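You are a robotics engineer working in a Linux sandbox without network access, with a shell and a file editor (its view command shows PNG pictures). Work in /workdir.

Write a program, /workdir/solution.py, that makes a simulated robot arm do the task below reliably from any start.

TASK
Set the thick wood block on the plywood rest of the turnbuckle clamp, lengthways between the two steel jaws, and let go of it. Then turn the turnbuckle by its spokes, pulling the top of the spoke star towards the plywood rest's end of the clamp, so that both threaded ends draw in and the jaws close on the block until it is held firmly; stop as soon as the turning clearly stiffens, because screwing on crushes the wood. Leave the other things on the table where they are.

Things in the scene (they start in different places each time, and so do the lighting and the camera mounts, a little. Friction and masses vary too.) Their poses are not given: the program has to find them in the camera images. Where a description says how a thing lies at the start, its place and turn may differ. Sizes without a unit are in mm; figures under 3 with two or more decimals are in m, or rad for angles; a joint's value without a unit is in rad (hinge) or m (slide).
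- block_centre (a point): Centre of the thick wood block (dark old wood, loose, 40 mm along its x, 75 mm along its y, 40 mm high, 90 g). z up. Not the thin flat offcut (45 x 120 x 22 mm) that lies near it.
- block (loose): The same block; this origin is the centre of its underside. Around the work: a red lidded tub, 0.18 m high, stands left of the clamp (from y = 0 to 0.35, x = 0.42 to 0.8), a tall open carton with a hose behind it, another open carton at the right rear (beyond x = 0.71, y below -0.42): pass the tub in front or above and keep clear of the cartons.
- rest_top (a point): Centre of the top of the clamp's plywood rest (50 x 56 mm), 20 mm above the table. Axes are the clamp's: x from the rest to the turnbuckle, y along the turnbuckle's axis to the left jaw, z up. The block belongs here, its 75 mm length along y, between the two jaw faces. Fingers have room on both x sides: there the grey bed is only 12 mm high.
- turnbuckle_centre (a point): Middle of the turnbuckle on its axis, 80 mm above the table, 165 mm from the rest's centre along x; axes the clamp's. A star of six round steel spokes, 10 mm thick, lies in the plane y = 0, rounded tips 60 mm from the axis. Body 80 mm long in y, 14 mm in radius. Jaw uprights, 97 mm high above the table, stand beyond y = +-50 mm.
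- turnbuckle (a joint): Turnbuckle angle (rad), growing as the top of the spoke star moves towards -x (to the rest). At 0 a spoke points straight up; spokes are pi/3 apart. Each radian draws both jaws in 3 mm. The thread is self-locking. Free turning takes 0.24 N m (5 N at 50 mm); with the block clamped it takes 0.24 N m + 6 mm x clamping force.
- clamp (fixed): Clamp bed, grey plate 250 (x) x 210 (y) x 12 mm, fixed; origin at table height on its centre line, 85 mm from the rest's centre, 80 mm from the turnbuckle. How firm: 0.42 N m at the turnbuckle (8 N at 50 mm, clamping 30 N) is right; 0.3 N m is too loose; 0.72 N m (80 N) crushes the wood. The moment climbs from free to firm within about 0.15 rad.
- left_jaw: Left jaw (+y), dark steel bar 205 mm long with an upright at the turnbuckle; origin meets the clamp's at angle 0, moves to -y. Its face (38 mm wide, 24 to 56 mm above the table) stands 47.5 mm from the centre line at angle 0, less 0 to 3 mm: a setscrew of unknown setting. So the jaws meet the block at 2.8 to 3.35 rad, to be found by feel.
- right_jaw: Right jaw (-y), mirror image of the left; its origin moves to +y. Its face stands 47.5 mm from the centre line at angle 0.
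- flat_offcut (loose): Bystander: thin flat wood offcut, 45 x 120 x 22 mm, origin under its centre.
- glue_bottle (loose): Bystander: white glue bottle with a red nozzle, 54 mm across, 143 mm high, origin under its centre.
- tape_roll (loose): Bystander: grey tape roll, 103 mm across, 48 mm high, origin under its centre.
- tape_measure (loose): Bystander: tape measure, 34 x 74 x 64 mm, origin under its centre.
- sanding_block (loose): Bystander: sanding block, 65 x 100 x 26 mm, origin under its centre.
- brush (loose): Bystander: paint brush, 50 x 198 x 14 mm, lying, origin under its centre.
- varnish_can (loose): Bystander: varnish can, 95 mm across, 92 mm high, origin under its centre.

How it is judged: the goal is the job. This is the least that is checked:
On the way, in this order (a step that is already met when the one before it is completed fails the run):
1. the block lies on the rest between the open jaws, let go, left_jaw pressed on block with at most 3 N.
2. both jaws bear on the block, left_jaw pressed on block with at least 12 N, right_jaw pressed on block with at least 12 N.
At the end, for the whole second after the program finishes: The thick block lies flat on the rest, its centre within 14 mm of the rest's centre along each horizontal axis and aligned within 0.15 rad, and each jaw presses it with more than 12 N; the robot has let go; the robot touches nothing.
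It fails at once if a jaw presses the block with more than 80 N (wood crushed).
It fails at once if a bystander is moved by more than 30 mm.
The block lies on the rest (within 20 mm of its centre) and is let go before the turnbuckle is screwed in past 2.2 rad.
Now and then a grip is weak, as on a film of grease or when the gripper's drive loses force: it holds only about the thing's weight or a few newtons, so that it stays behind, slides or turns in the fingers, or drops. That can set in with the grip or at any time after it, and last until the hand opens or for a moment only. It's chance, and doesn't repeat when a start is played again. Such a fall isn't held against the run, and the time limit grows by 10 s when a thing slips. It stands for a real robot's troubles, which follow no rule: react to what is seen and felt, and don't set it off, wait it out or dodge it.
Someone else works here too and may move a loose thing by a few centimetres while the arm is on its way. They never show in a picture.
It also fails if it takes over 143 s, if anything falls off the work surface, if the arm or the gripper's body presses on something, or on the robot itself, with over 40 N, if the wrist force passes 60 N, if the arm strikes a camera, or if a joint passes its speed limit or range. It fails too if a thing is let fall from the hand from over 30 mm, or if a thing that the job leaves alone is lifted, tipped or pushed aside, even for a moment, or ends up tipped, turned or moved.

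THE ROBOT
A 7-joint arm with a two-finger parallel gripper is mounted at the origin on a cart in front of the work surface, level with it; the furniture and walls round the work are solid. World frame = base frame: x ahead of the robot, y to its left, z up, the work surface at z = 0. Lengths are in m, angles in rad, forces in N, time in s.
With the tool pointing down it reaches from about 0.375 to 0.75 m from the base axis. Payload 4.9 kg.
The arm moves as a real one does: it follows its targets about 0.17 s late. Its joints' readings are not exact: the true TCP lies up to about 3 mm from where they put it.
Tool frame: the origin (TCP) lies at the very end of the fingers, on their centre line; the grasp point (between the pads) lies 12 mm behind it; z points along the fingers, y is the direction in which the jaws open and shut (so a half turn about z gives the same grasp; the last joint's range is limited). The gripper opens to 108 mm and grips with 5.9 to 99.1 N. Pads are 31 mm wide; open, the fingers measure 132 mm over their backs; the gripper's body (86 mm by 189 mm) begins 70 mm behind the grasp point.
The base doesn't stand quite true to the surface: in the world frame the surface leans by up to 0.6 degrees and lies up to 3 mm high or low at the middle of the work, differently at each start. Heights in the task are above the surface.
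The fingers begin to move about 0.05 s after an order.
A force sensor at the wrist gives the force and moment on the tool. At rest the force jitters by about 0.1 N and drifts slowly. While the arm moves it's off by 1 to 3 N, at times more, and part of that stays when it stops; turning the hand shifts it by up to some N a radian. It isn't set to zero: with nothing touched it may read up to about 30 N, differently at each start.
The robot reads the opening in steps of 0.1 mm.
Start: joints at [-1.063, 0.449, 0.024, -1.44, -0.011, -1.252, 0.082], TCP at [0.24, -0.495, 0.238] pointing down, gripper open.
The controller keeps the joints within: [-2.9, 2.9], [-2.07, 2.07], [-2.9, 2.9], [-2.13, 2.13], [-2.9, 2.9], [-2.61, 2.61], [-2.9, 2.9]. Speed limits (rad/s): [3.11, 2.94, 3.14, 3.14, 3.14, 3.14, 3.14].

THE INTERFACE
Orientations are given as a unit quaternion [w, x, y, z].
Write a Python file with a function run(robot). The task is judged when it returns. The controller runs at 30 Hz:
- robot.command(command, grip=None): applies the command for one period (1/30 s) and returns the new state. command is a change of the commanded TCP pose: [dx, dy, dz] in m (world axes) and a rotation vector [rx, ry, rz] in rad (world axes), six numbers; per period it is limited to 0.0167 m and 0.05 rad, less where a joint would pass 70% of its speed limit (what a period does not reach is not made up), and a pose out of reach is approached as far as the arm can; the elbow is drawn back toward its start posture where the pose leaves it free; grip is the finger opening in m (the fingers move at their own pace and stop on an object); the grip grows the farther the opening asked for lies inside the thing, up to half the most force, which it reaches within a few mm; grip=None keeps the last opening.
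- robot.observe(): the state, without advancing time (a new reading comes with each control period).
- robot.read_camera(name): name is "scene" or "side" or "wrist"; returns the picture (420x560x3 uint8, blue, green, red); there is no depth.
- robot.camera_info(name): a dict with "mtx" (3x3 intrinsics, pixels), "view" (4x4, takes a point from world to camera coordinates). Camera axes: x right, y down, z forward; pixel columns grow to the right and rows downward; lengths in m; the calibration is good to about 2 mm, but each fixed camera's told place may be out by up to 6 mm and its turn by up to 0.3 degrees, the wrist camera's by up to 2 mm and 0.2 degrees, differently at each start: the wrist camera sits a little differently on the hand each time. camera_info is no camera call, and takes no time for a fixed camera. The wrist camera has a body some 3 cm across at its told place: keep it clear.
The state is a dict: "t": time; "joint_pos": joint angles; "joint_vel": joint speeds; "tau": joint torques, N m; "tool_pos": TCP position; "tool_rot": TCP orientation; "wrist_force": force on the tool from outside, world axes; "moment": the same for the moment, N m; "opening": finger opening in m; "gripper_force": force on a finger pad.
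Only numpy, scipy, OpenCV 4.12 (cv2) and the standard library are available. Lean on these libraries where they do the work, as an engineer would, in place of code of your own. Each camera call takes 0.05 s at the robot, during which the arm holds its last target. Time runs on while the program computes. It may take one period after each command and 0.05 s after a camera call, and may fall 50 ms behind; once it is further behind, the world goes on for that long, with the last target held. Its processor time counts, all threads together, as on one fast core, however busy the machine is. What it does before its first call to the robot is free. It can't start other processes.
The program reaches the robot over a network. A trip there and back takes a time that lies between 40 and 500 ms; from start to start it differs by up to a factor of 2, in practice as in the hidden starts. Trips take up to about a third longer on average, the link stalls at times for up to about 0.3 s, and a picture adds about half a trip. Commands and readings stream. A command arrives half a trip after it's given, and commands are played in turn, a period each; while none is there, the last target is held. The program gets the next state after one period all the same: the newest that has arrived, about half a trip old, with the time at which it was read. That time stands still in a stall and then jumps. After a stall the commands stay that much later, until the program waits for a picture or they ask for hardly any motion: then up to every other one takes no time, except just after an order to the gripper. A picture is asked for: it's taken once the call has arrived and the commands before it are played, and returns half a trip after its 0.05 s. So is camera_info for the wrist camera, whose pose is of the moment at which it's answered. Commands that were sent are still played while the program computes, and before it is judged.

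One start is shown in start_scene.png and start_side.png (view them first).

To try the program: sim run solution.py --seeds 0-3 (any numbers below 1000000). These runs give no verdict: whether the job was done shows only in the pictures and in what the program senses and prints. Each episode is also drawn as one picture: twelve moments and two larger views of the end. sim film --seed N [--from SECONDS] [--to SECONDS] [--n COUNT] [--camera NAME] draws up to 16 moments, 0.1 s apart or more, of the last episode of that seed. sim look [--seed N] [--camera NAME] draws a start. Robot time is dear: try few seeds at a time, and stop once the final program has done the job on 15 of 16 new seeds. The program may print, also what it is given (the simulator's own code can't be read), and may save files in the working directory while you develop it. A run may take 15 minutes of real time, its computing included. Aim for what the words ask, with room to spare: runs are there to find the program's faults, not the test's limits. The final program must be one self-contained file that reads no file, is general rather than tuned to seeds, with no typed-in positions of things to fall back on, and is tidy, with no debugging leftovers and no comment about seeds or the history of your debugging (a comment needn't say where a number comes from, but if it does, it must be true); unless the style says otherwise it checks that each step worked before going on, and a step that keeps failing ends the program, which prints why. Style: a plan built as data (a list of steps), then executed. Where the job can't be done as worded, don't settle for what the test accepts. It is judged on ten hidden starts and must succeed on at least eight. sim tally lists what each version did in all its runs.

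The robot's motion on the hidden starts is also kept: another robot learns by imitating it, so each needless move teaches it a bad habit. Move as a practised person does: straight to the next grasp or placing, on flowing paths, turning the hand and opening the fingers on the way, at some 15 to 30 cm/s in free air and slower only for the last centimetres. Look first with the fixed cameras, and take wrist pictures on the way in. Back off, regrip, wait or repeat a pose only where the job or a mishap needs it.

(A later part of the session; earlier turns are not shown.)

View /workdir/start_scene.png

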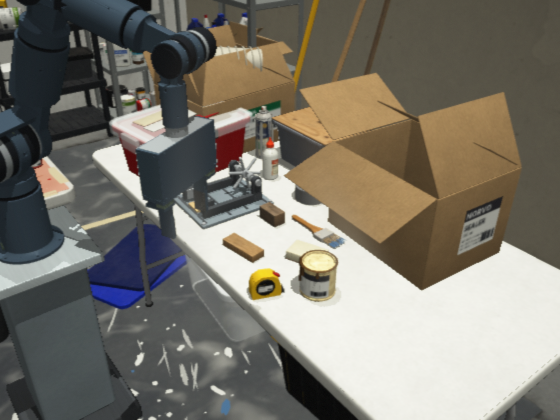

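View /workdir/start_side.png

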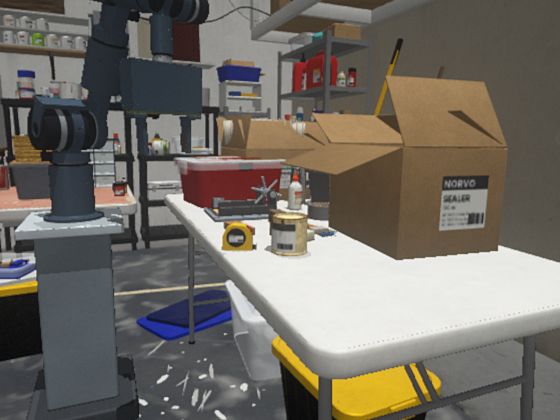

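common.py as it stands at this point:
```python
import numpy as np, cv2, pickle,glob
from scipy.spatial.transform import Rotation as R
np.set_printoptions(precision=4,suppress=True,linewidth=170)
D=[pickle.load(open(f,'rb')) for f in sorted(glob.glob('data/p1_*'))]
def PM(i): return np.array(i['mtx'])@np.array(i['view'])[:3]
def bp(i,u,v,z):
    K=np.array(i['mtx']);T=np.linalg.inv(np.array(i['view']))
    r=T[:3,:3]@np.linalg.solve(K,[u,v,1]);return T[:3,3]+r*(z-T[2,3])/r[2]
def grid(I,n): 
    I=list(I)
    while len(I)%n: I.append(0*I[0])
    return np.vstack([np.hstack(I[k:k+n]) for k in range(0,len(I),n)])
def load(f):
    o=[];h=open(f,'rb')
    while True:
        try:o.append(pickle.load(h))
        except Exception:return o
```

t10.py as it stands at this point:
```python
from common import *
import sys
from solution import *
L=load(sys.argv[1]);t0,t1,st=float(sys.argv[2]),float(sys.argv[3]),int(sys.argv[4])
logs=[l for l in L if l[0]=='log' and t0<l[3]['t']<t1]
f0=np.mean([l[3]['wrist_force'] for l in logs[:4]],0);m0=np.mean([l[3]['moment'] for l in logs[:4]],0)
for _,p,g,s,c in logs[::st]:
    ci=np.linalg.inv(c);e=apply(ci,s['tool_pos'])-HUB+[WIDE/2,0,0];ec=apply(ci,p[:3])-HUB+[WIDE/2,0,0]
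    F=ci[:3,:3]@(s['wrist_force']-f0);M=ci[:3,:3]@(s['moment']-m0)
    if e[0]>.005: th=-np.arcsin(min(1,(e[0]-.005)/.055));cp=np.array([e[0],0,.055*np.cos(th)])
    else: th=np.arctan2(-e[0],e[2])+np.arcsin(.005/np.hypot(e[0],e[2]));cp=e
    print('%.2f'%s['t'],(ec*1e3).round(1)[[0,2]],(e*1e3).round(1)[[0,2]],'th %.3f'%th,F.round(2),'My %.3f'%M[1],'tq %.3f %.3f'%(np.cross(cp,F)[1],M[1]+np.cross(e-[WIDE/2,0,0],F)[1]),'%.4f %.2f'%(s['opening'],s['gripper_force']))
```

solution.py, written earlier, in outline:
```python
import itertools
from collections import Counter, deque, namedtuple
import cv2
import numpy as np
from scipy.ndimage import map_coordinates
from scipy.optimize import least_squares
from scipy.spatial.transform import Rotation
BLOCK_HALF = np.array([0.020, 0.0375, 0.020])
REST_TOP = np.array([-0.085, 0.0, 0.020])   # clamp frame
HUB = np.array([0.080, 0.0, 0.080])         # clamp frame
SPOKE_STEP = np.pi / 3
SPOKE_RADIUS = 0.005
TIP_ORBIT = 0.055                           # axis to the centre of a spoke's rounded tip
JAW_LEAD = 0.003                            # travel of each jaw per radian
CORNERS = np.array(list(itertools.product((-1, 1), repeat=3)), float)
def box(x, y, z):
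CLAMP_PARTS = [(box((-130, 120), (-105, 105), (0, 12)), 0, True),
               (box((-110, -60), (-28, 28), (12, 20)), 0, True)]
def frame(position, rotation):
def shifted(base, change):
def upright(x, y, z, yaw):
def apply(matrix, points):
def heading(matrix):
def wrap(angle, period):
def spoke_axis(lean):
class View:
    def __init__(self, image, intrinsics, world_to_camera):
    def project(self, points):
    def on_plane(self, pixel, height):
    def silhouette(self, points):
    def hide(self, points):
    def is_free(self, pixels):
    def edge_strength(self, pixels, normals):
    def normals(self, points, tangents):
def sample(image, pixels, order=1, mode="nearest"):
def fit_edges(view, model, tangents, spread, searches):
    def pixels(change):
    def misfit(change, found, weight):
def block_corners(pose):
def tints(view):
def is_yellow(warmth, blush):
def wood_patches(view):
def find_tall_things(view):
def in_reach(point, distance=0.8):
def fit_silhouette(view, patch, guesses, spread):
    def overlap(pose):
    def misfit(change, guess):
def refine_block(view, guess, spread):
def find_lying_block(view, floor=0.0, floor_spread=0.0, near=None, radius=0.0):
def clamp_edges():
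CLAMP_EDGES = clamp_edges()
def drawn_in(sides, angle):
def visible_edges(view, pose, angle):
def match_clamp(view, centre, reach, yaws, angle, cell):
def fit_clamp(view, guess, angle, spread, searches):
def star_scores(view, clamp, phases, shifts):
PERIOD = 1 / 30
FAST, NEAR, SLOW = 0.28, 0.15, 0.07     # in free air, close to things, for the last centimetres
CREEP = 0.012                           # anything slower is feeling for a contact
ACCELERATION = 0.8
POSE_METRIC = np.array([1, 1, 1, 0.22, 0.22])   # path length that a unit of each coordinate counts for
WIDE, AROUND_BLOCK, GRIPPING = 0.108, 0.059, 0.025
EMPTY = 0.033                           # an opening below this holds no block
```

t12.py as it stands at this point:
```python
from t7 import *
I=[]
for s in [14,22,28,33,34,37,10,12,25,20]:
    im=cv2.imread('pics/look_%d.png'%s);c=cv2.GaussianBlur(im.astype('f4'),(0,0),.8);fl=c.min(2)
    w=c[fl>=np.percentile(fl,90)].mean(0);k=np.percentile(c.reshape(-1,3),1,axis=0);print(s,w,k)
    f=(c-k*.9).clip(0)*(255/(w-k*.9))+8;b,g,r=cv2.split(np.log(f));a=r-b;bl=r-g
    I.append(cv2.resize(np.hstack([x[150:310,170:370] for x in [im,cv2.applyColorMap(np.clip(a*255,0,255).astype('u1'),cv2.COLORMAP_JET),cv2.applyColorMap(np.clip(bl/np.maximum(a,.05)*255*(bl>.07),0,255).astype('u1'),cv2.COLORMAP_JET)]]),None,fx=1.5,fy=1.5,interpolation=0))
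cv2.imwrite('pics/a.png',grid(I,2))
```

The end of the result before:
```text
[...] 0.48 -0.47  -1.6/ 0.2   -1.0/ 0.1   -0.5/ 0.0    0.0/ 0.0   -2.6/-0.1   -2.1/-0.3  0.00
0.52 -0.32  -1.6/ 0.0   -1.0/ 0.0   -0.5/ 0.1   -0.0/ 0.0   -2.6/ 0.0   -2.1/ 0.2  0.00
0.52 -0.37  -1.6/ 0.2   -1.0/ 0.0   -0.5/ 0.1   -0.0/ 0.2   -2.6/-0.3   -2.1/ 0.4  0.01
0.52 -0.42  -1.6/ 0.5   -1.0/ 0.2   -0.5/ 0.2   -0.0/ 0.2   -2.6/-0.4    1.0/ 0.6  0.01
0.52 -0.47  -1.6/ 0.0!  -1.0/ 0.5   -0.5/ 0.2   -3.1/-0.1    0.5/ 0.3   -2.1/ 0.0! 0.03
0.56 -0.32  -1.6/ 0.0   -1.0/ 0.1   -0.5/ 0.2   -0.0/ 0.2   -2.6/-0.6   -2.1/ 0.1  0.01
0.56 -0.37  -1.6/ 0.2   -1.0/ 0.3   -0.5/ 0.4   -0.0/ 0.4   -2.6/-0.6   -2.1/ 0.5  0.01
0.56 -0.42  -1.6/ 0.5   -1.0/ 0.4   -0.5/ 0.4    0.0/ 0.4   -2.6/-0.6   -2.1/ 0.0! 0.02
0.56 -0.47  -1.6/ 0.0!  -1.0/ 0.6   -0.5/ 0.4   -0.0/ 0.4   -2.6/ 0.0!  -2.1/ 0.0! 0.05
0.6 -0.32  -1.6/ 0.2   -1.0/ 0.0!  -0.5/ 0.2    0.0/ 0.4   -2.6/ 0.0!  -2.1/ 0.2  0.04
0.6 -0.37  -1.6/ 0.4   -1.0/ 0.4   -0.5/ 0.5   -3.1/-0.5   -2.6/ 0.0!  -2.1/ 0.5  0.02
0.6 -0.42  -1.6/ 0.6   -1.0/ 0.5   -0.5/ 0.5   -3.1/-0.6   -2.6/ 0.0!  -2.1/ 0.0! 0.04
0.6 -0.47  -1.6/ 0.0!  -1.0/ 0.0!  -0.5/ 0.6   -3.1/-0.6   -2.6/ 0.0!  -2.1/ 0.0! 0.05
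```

```bash
cd /workdir; sim run dev.py --seeds 3,4,13,25 2>&1 | cut -c1-200
```

```text
seed 3: ran (37.41 s, 1.38 s of it while the program computed)
  peaks (forces smoothed over 0.04 s; joint_speed as a share of its limit): {'wrist_N': 16.54, 'joint_speed': 0.47}; upsets: ['block was moved 25 mm at 3.0 s']
  printed:
    /workdir/data/r_20378_2049.pkl
    -- survey the table 0.0
    -- sight the block 1.25
    scene block [ 0.5266 -0.3631  0.02  ] 1.026708296325947
    wrist block [ 0.5178 -0.3368  0.0111] 1.1614837806480574
    -- grasp the block 4.325
    grasp [ 0.5178 -0.3368  0.0131 -0.4093  0.4   ]
    -- carry it to the clamp 6.6
    carry 0.0 0.008
    -- line it up 8.8167
    inhand 0.99 [-0.0003 -0.002  -0.0021] [-0.0918  0.      0.0019]
    refined     [-0.0009 -0.0009  0.0008] [-0.1066 -0.0002 -0.0032]
    clamp [ 0.4975 -0.1545 -0.0057] 0.040 0.98 0.97
    -- set it down 9.6917
    touch 0.0009 -0.0019 delay 0.57 gf 20.4
    -- inspect the clamp 12.325
    clamp [ 0.4994 -0.1537 -0.0039] 0.047 1.26 0.84
    seat [-0.0001  0.001   0.0174] 0.00098258190674394
    angle by jaws 1.26 -> 1.27
    -- take up the slack 14.55
    -- tighten by feel 16.875
    felt 0.007 free 0.240 angle 4.480 t 17.6
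    tighten by feel: the turning never stiffened
    -- inspect the clamp 20.675
    clamp [ 0.4988 -0.1552 -0.0039] 0.045 2.34 0.85
    seat [-0.0005  0.0006  0.0157] 0.0015534652845308194
    angle by jaws 2.34 -> 2.35
    -- take up the slack 22.025
    take up the slack: the finger missed the spoke
    -- inspect the clamp 25.2
    clamp [ 0.4979 -0.1554 -0.0044] 0.044 2.48 0.84
    seat [-0.0003  0.0004  0.0168] 0.004536214176746656
    angle by jaws 2.48 -> 2.47
    -- take up the slack 26.3417
    -- tighten by feel 26.3417
    felt 0.189 free 0.234 angle 3.076 t 34.6
    clamped at 0.43 N m, about 32 N
    -- withdraw 34.5917
    done
seed 4: ran (30.52 s, 0.68 s of it while the program computed)
  peaks (forces smoothed over 0.04 s; joint_speed as a share of its limit): {'wrist_N': 17.3, 'joint_speed': 0.35}
  printed:
    /workdir/data/r_20378_2050.pkl
    -- survey the table 0.0
    -- sight the block 1.275
    scene block [ 0.5791 -0.3573  0.02  ] 2.728456979802519
    wrist block [ 0.5781 -0.3642  0.018 ] -0.3517360179597795
    -- grasp the block 4.6833
    grasp [ 0.5781 -0.3642  0.02   -1.9225  0.3   ]
    -- carry it to the clamp 6.85
    carry 0.0 0.008
    -- line it up 8.925
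    inhand 1.00 [-0.0007 -0.0012 -0.0057] [-0.0294 -0.      0.002 ]
    refined     [ 0.0002 -0.0015 -0.008 ] [-0.0129  0.      0.0034]
    clamp [ 0.5638 -0.1406 -0.002 ] -0.173 0.67 0.97
    -- set it down 9.6333
    touch -0.0032 -0.0061 delay 0.57 gf 19.6
    -- inspect the clamp 12.9833
    clamp [ 0.5658 -0.1389  0.    ] -0.171 0.85 0.97
    seat [-0.0036  0.0007  0.0114] 0.0005429477458926968
    angle by jaws 0.85 -> 0.74
    -- take up the slack 15.175
    -- tighten by feel 18.3417
    felt 0.202 free 0.218 angle 3.100 t 27.6
    clamped at 0.44 N m, about 34 N
    -- withdraw 27.575
    done
seed 13: stopped at 12.47 s: the force at the wrist passed 60 N (12.47 s, 0.72 s of it while the program computed)
  peaks (forces smoothed over 0.04 s; joint_speed as a share of its limit): {'wrist_N': 60.48, 'joint_speed': 0.29}; upsets: ['block was moved 32 mm at 3.4 s']
  printed:
    /workdir/data/r_20379_2052.pkl
    -- survey the table 0.0
    -- sight the block 1.5417
    scene block [ 0.5558 -0.4479  0.02  ] -0.36555271558039637
    wrist block [ 0.5325 -0.4778  0.0166] -0.2952704675107099
    -- grasp the block 4.75
    grasp [ 0.5325 -0.4778  0.0186 -1.8661  0.    ]
    -- carry it to the clamp 7.075
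    carry 0.0 0.0
    -- line it up 9.325
    inhand 0.97 [-0.0081 -0.0051  0.013 ] [-0.1846  0.0122  0.0476]
    refined     [-0.0075 -0.0045  0.0128] [-0.1708  0.0118  0.0402]
    clamp [ 0.5969 -0.2194 -0.0018] -0.095 1.38 0.92
    -- set it down 10.3083
    touch 0.0407 0.0015 delay 0.63 gf 20.0
    set it down: the block caught on a jaw
seed 25: ran (38.24 s, 1.72 s of it while the program computed)
  peaks (forces smoothed over 0.04 s; joint_speed as a share of its limit): {'wrist_N': 38.63, 'joint_speed': 0.38}
  printed:
    /workdir/data/r_20378_2054.pkl
    -- survey the table 0.0
    -- sight the block 1.65
    scene block [ 0.5118 -0.5097  0.02  ] 1.1285061652093096
    wrist block [ 0.5132 -0.502   0.0166] 1.1955375995019093
    -- grasp the block 4.675
    grasp [ 0.5132 -0.502   0.0186 -0.3753  0.2   ]
    -- carry it to the clamp 6.9417
    carry 0.0 0.008
    -- line it up 9.4667
    inhand 0.98 [0.0006 0.0016 0.0009] [0.0571 0.     0.013 ]
    refined     [0.0004 0.002  0.0014] [ 0.0515 -0.      0.013 ]
    clamp [ 0.5277 -0.1944 -0.0024] -0.048 0.89 0.91
    -- set it down 10.5833
    touch 0.0022 -0.0009 delay 0.80 gf 19.8
    -- inspect the clamp 13.2833
    clamp [ 0.5294 -0.1935 -0.001 ] -0.047 0.86 0.94
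    seat [ 0.0101 -0.0069  0.0528] -0.00888708000289462
    inspect the clamp: the block does not lie square on the rest
    -- sight the block 17.075
    scene block [ 0.4425 -0.1935  0.0368] 3.087445753497729
    wrist block [ 0.4434 -0.1912  0.0345] 3.075213260608733
    -- grasp the block 18.9333
    grasp [ 0.4434 -0.1912  0.0365 -1.6372  0.    ]
    -- carry it to the clamp 21.0417
    carry 0.0 0.008
    -- line it up 21.9
    inhand 0.94 [0.0051 0.0146 0.0126] [ 1.288  -0.0006  0.0015]
    refined     [0.0047 0.014  0.0137] [ 1.2929 -0.0005  0.0014]
    clamp [ 0.5282 -0.1944 -0.0023] -0.045 1.11 0.94
    -- set it down 22.8167
    touch 0.0054 -0.0009 delay 0.67 gf 19.7
    -- inspect the clamp 26.8917
    clamp [ 0.5286 -0.1964 -0.0011] -0.051 0.96 0.96
    seat [0.0068 0.0046 0.0434] 0.14803986820226145
    inspect the clamp: the block does not lie square on the rest
    -- sight the block 30.675
    scene block [ 0.4535 -0.1878  0.0734] 0.11418114980498202
    wrist block [ 0.4451 -0.1859  0.0837] -0.11420239162877785
    -- grasp the block 32.675
    grasp [ 0.4451 -0.1859  0.0857 -1.685   0.    ]
    -- carry it to the clamp 34.875
    carry 0.0 0.008
    carry it to the clamp: the block slipped out of the fingers
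    -- sight the block 36.0333
    sight the block: the hand has no room to grasp the block
    -- sight the block 36.0333
    sight the block: the hand has no room to grasp the block
    -- sight the block 36.0333
    sight the block: the hand has no room to grasp the block
    -- sight the block 36.0333
    sight the block: the hand has no room to grasp the block
    giving up: 'sight the block' failed 4 times
seed 3 drawn, picture: /workdir/pics/film_14_3.png
seed 4 drawn, picture: /workdir/pics/film_14_4.png
seed 13 drawn, picture: /workdir/pics/film_14_13.png
seed 25 drawn, picture: /workdir/pics/film_14_25.png
4 run
```

```bash
cd /workdir; cat > t15.py <<'E'
from common import *
import sys
I=[]
for f in sys.argv[1:]:
    for l in load(f):
        if l[0]=='pic' and l[1]=='wrist':
            im=l[2][:315].copy();cv2.putText(im,'%s %.1f'%(f[-8:-4],l[3]['t']),(5,20),0,.6,(0,0,255),2);I.append(im)
cv2.imwrite('pics/a.png',grid(I,3))
E
python3 t15.py data/r_20379_2052.pkl data/r_20378_2054.pkl data/r_20378_2050.pkl; python3 t10.py data/r_20379_2052.pkl 4.7 13 3
```

View /workdir/pics/a.png

```text
4.75 [-36.7  32. ] [-36.8  32.4] th 0.951 [-0.17 -0.04 -0.02] My 0.000 tq -0.006 -0.007 0.0590 0.00
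4.97 [-36.7  32. ] [-36.8  32.4] th 0.950 [0.05 0.02 0.06] My -0.008 tq 0.004 -0.002 0.0590 0.00
5.08 [-37.5  30.6] [-36.7  32.4] th 0.950 [ 0.09 -0.04  0.12] My -0.006 tq 0.008 0.008 0.0590 0.00
5.17 [-40.5  25.1] [-36.7  32.4] th 0.950 [0.1  0.1  0.06] My 0.018 tq 0.006 0.027 0.0590 0.00
5.27 [-45.1  16.7] [-36.7  32.4] th 0.950 [-0.06  0.1   0.02] My 0.006 tq -0.001 0.006 0.0590 0.00
5.36 [-50.    7.8] [-36.6  32.4] th 0.949 [ 0.04 -0.05  0.23] My 0.010 tq 0.009 0.032 0.0590 0.00
5.46 [-54.7  -0.9] [-36.4  32.5] th 0.945 [0.07 0.22 0.33] My -0.007 tq 0.014 0.024 0.0590 0.00
5.56 [-58.1 -10.3] [-37.   31.6] th 0.967 [0.52 0.42 0.55] My -0.017 tq 0.037 0.050 0.0590 0.00
5.67 [-60.1 -21.7] [-39.2  27.7] th 1.061 [0.34 0.45 0.39] My -0.027 tq 0.025 0.019 0.0590 0.00
5.72 [-60.7 -32. ] [-41.7  23.4] th 1.164 [ 0.95  0.06 -0.06] My -0.029 tq 0.019 -0.013 0.0590 0.00
5.87 [-60.7 -39.3] [-49.3  10.2] th 1.467 [-0.23  0.16  0.6 ] My 0.020 tq 0.027 0.079 0.0590 0.00
5.96 [-60.7 -46.3] [-53.8   1.8] th 1.631 [ 0.44 -0.14  0.79] My 0.036 tq 0.043 0.121 0.0590 0.00
6.05 [-60.7 -53.3] [-57.   -5.4] th 1.752 [ 0.5  -0.57  1.24] My 0.048 tq 0.068 0.184 0.0590 0.00
6.14 [-60.7 -59.4] [-58.6 -12.9] th 1.871 [ 0.88 -0.08  0.57] My 0.023 tq 0.022 0.076 0.0590 0.00
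6.27 [-60.7 -61.4] [-60.3 -25.8] th 2.051 [1.08 0.14 0.39] My 0.048 tq -0.005 0.064 0.0590 0.00
6.37 [-60.7 -61.4] [-60.7 -34.1] th 2.155 [ 0.68 -0.48  0.24] My 0.030 tq -0.009 0.034 0.0590 0.00
6.46 [-60.7 -61.4] [-60.4 -40.4] th 2.229 [ 0.41 -0.07  0.21] My 0.012 tq -0.004 0.020 0.0590 0.00
6.54 [-60.7 -61.4] [-60.3 -46. ] th 2.288 [ 1.57 -0.05  0.55] My 0.010 tq -0.039 0.001 0.0590 0.00
6.67 [-60.7 -61.4] [-60.5 -55. ] th 2.369 [ 0.13 -0.16 -0.85] My 0.006 tq -0.059 -0.099 0.0590 0.00
6.76 [-60.7 -61.4] [-60.8 -59. ] th 2.400 [-0.16 -0.47 -0.52] My 0.023 tq -0.022 -0.027 0.0590 0.00
6.78 [-60.7 -61.4] [-60.9 -59.7] th 2.405 [ 0.39 -0.39 -0.44] My 0.027 tq -0.050 -0.046 0.0590 0.00
6.97 [-60.7 -61.4] [-60.7 -61. ] th 2.417 [-0.01 -0.49  0.18] My 0.013 tq 0.011 0.034 0.0499 0.00
7.08 [-60.7 -61.4] [-60.7 -61.3] th 2.419 [0.68 0.15 4.73] My -0.016 tq 0.245 0.485 0.0399 49.53
7.12 [-60.7 -61.4] [-60.7 -61.3] th 2.419 [-0.28  0.53  4.23] My 0.256 tq 0.274 0.758 0.0399 49.53
7.22 [-60.7 -59. ] [-60.7 -61.2] th 2.419 [ 0.46 -0.1   3.  ] My 0.057 tq 0.154 0.372 0.0399 49.52
7.35 [-60.7 -49.8] [-60.7 -61.2] th 2.419 [ 0.62 -0.25  2.34] My 0.005 tq 0.104 0.235 0.0399 49.52
7.42 [-60.7 -35.5] [-60.7 -61.2] th 2.419 [ 0.74 -0.43  2.05] My -0.009 tq 0.079 0.181 0.0399 49.52
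7.58 [-60.7 -20.5] [-60.7 -61.2] th 2.419 [ 0.84 -0.54  1.33] My -0.037 tq 0.029 0.064 0.0399 49.51
7.67 [-60.7  -5.6] [-60.7 -61.2] th 2.418 [ 0.73 -0.54  1.09] My -0.026 tq 0.022 0.055 0.0399 49.51
7.78 [-61.1   8.5] [-60.7 -61. ] th 2.417 [ 1.06 -0.33 -0.45] My 0.003 tq -0.092 -0.113 0.0399 49.51
7.85 [-62.6  19. ] [-61.3 -59.3] th 2.398 [ 0.12  0.25 -1.13] My 0.020 tq -0.076 -0.117 0.0399 49.51
7.91 [-65.1  22.7] [-61.8 -55.7] th 2.365 [ 0.52 -0.15 -1.52] My 0.053 tq -0.123 -0.152 0.0399 49.51
8.00 [-68.4  23. ] [-61.4 -45.3] th 2.272 [ 0.45 -0.61 -0.8 ] My 0.022 tq -0.069 -0.090 0.0399 49.51
8.12 [-72.4  23. ] [-60.5 -26.4] th 2.057 [ 0.01  0.06 -0.52] My 0.008 tq -0.032 -0.052 0.0399 49.51
8.22 [-75.6  23. ] [-60.4 -12.5] th 1.856 [ 0.15 -0.07 -0.94] My 0.016 tq -0.059 -0.093 0.0399 49.51
8.36 [-78.5  22.8] [-61.3   6.8] th 1.541 [-0.38  0.06 -1.06] My 0.021 tq -0.067 -0.103 0.0399 49.51
8.46 [-81.3  22.5] [-62.3  17. ] th 1.383 [ 0.85 -0.19  0.28] My -0.012 tq 0.032 0.036 0.0399 49.51
8.57 [-84.1  22.1] [-65.4  22.2] th 1.316 [ 0.14 -0.39 -0.71] My 0.011 tq -0.043 -0.070 0.0399 49.51
8.68 [-87.4  21.5] [-68.7  23.2] th 1.314 [ 0.96 -0.33  0.03] My 0.032 tq 0.024 0.058 0.0399 49.51
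8.73 [-91.8  20.7] [-70.9  23.6] th 1.316 [ 0.76 -0.51  0.66] My 0.037 tq 0.065 0.137 0.0399 49.51
8.80 [-96.8  19.7] [-73.   24.1] th 1.317 [-1.27  0.57 -0.96] My 0.035 tq -0.101 -0.118 0.0399 49.51
8.89 [-101.8   18.8] [-75.6  24.4] th 1.322 [-0.72 -1.04  0.18] My 0.028 tq -0.004 0.033 0.0399 49.51
9.03 [-106.2   17.9] [-79.7  23.9] th 1.339 [ 0.68  0.94 -0.75] My 0.029 tq -0.044 -0.056 0.0399 49.51
9.12 [-109.1   17.4] [-82.6  23.4] th 1.353 [ 0.5  -1.82  0.51] My 0.021 tq 0.054 0.102 0.0399 49.51
9.24 [-110.7   17.1] [-86.4  22.5] th 1.372 [ 0.66 -0.54 -1.06] My 0.020 tq -0.077 -0.115 0.0399 49.51
9.32 [-111.   17.] [-89.9  21.7] th 1.388 [-0.61 -2.04 -1.76] My 0.021 tq -0.171 -0.245 0.0399 49.51
9.46 [-111.   17.] [-96.   20.7] th 1.409 [ 0.7  -0.22  0.62] My 0.035 tq 0.074 0.142 0.0399 49.51
10.31 [-111.   17.] [-111.1   17.3] th 1.461 [-0.01 -0.24 -0.46] My 0.056 tq -0.051 -0.020 0.0399 49.51
10.61 [-107.3   18.7] [-107.4   19. ] th 1.442 [ 0.14 -0.41 -0.35] My 0.043 tq -0.035 -0.011 0.0400 10.80
10.69 [-107.1   17.6] [-107.4   19. ] th 1.442 [ 0.24 -0.32 -0.4 ] My 0.062 tq -0.039 0.001 0.0400 10.51
10.79 [-106.5   14.4] [-107.4   19. ] th 1.442 [ 0.21 -0.3  -0.61] My 0.046 tq -0.061 -0.048 0.0400 10.50
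10.88 [-105.9   10.8] [-107.4   19. ] th 1.442 [ 0.17 -0.25 -0.61] My 0.056 tq -0.062 -0.039 0.0400 10.50
11.01 [-105.2    7.2] [-107.4   19. ] th 1.442 [ 0.22 -0.21 -0.59] My 0.050 tq -0.059 -0.042 0.0400 10.50
11.09 [-104.6    3.7] [-107.5   19. ] th 1.442 [ 0.05  0.   -0.41] My 0.066 tq -0.043 0.001 0.0400 10.50
11.20 [-103.9    0.1] [-107.1   18.5] th 1.445 [ 0.47 -0.   -0.33] My 0.063 tq -0.026 0.019 0.0400 10.50
11.29 [-103.4   -3.7] [-106.5   16.6] th 1.463 [0.61 0.75 0.2 ] My 0.046 tq 0.032 0.089 0.0400 10.50
11.41 [-103.2   -9.2] [-106.    12.3] th 1.502 [ 0.6  -0.25  0.31] My 0.040 tq 0.041 0.097 0.0400 10.50
11.48 [-103.2  -16. ] [-105.7    9.4] th 1.529 [ 0.35 -0.18 -0.66] My -0.024 tq -0.067 -0.127 0.0399 49.58
11.60 [-103.2  -23. ] [-105.1    5.1] th 1.569 [ 0.04 -0.15 -0.66] My 0.044 tq -0.069 -0.060 0.0399 20.90
11.62 [-103.2  -30. ] [-105.     4.3] th 1.577 [ 0.28 -0.7  -0.98] My 0.048 tq -0.102 -0.107 0.0399 19.77
11.80 [-103.2  -37. ] [-103.8   -1.5] th 1.633 [ 0.03 -0.13 -0.15] My 0.026 tq -0.016 0.002 0.0399 19.69
11.88 [-103.2  -43.9] [-103.7   -4.8] th 1.666 [ 0.41 -0.41 -0.66] My 0.057 tq -0.070 -0.049 0.0399 19.70
11.99 [-103.2  -48.2] [-102.9  -10.8] th 1.724 [ 0.57 -4.33  8.31] My 0.217 tq 0.849 1.515 0.0399 19.71
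12.07 [-103.2  -47.9] [-101.9  -15.8] th 1.773 [-0.33 -6.45  9.86] My 0.244 tq 1.010 1.787 0.0399 20.02
12.20 [-103.2  -44.1] [-101.8  -24.2] th 1.852 [-0.   -6.52 10.26] My 0.196 tq 1.045 1.795 0.0399 19.90
```

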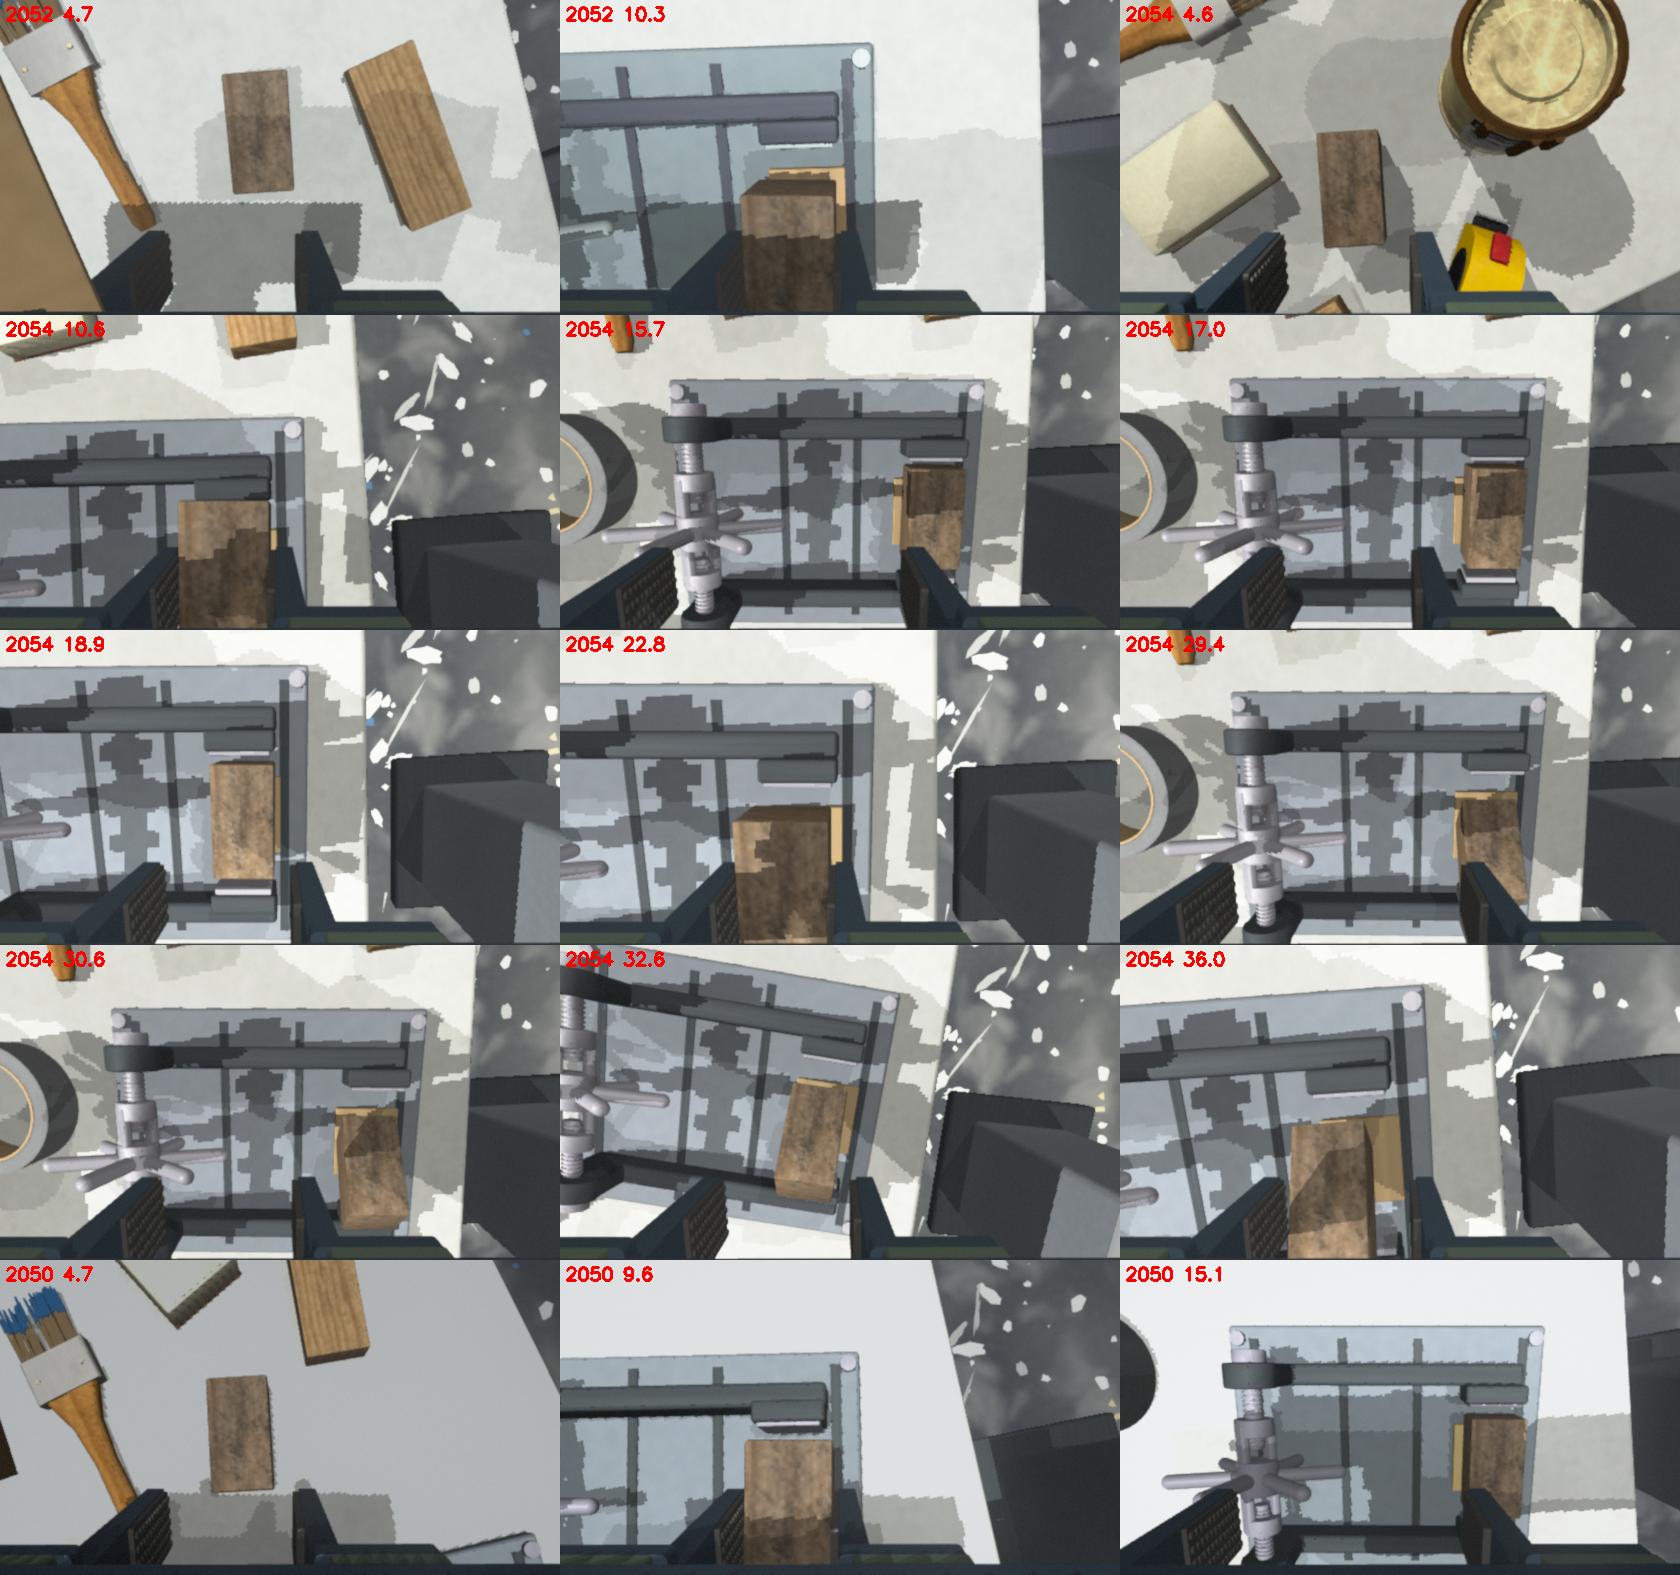

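```bash
cd /workdir; cat > t16.py <<'E'
from common import *
from solution import *
I=[]
for f in sorted(glob.glob('data/r_*')):
    for l in load(f):
        if l[0]=='pic' and l[1]=='wrist' and l[3]['tool_pos'][1]>-.28:
            v=View(l[2],np.eye(3),np.eye(4));a,b=tints(v);x0=140 if l[3]['tool_pos'][2]<.14 else 290
            cm=lambda x:cv2.applyColorMap(np.clip(x*255,0,255).astype('u1'),cv2.COLORMAP_JET)
            I.append(np.hstack([x[120:300,x0:x0+170] for x in(l[2],cm(a),cm(b/np.maximum(a,.05)*(b>.04)*1.6))]))
cv2.imwrite('pics/a.png',grid(I,4))
E
python3 t16.py
```

View /workdir/pics/a.png

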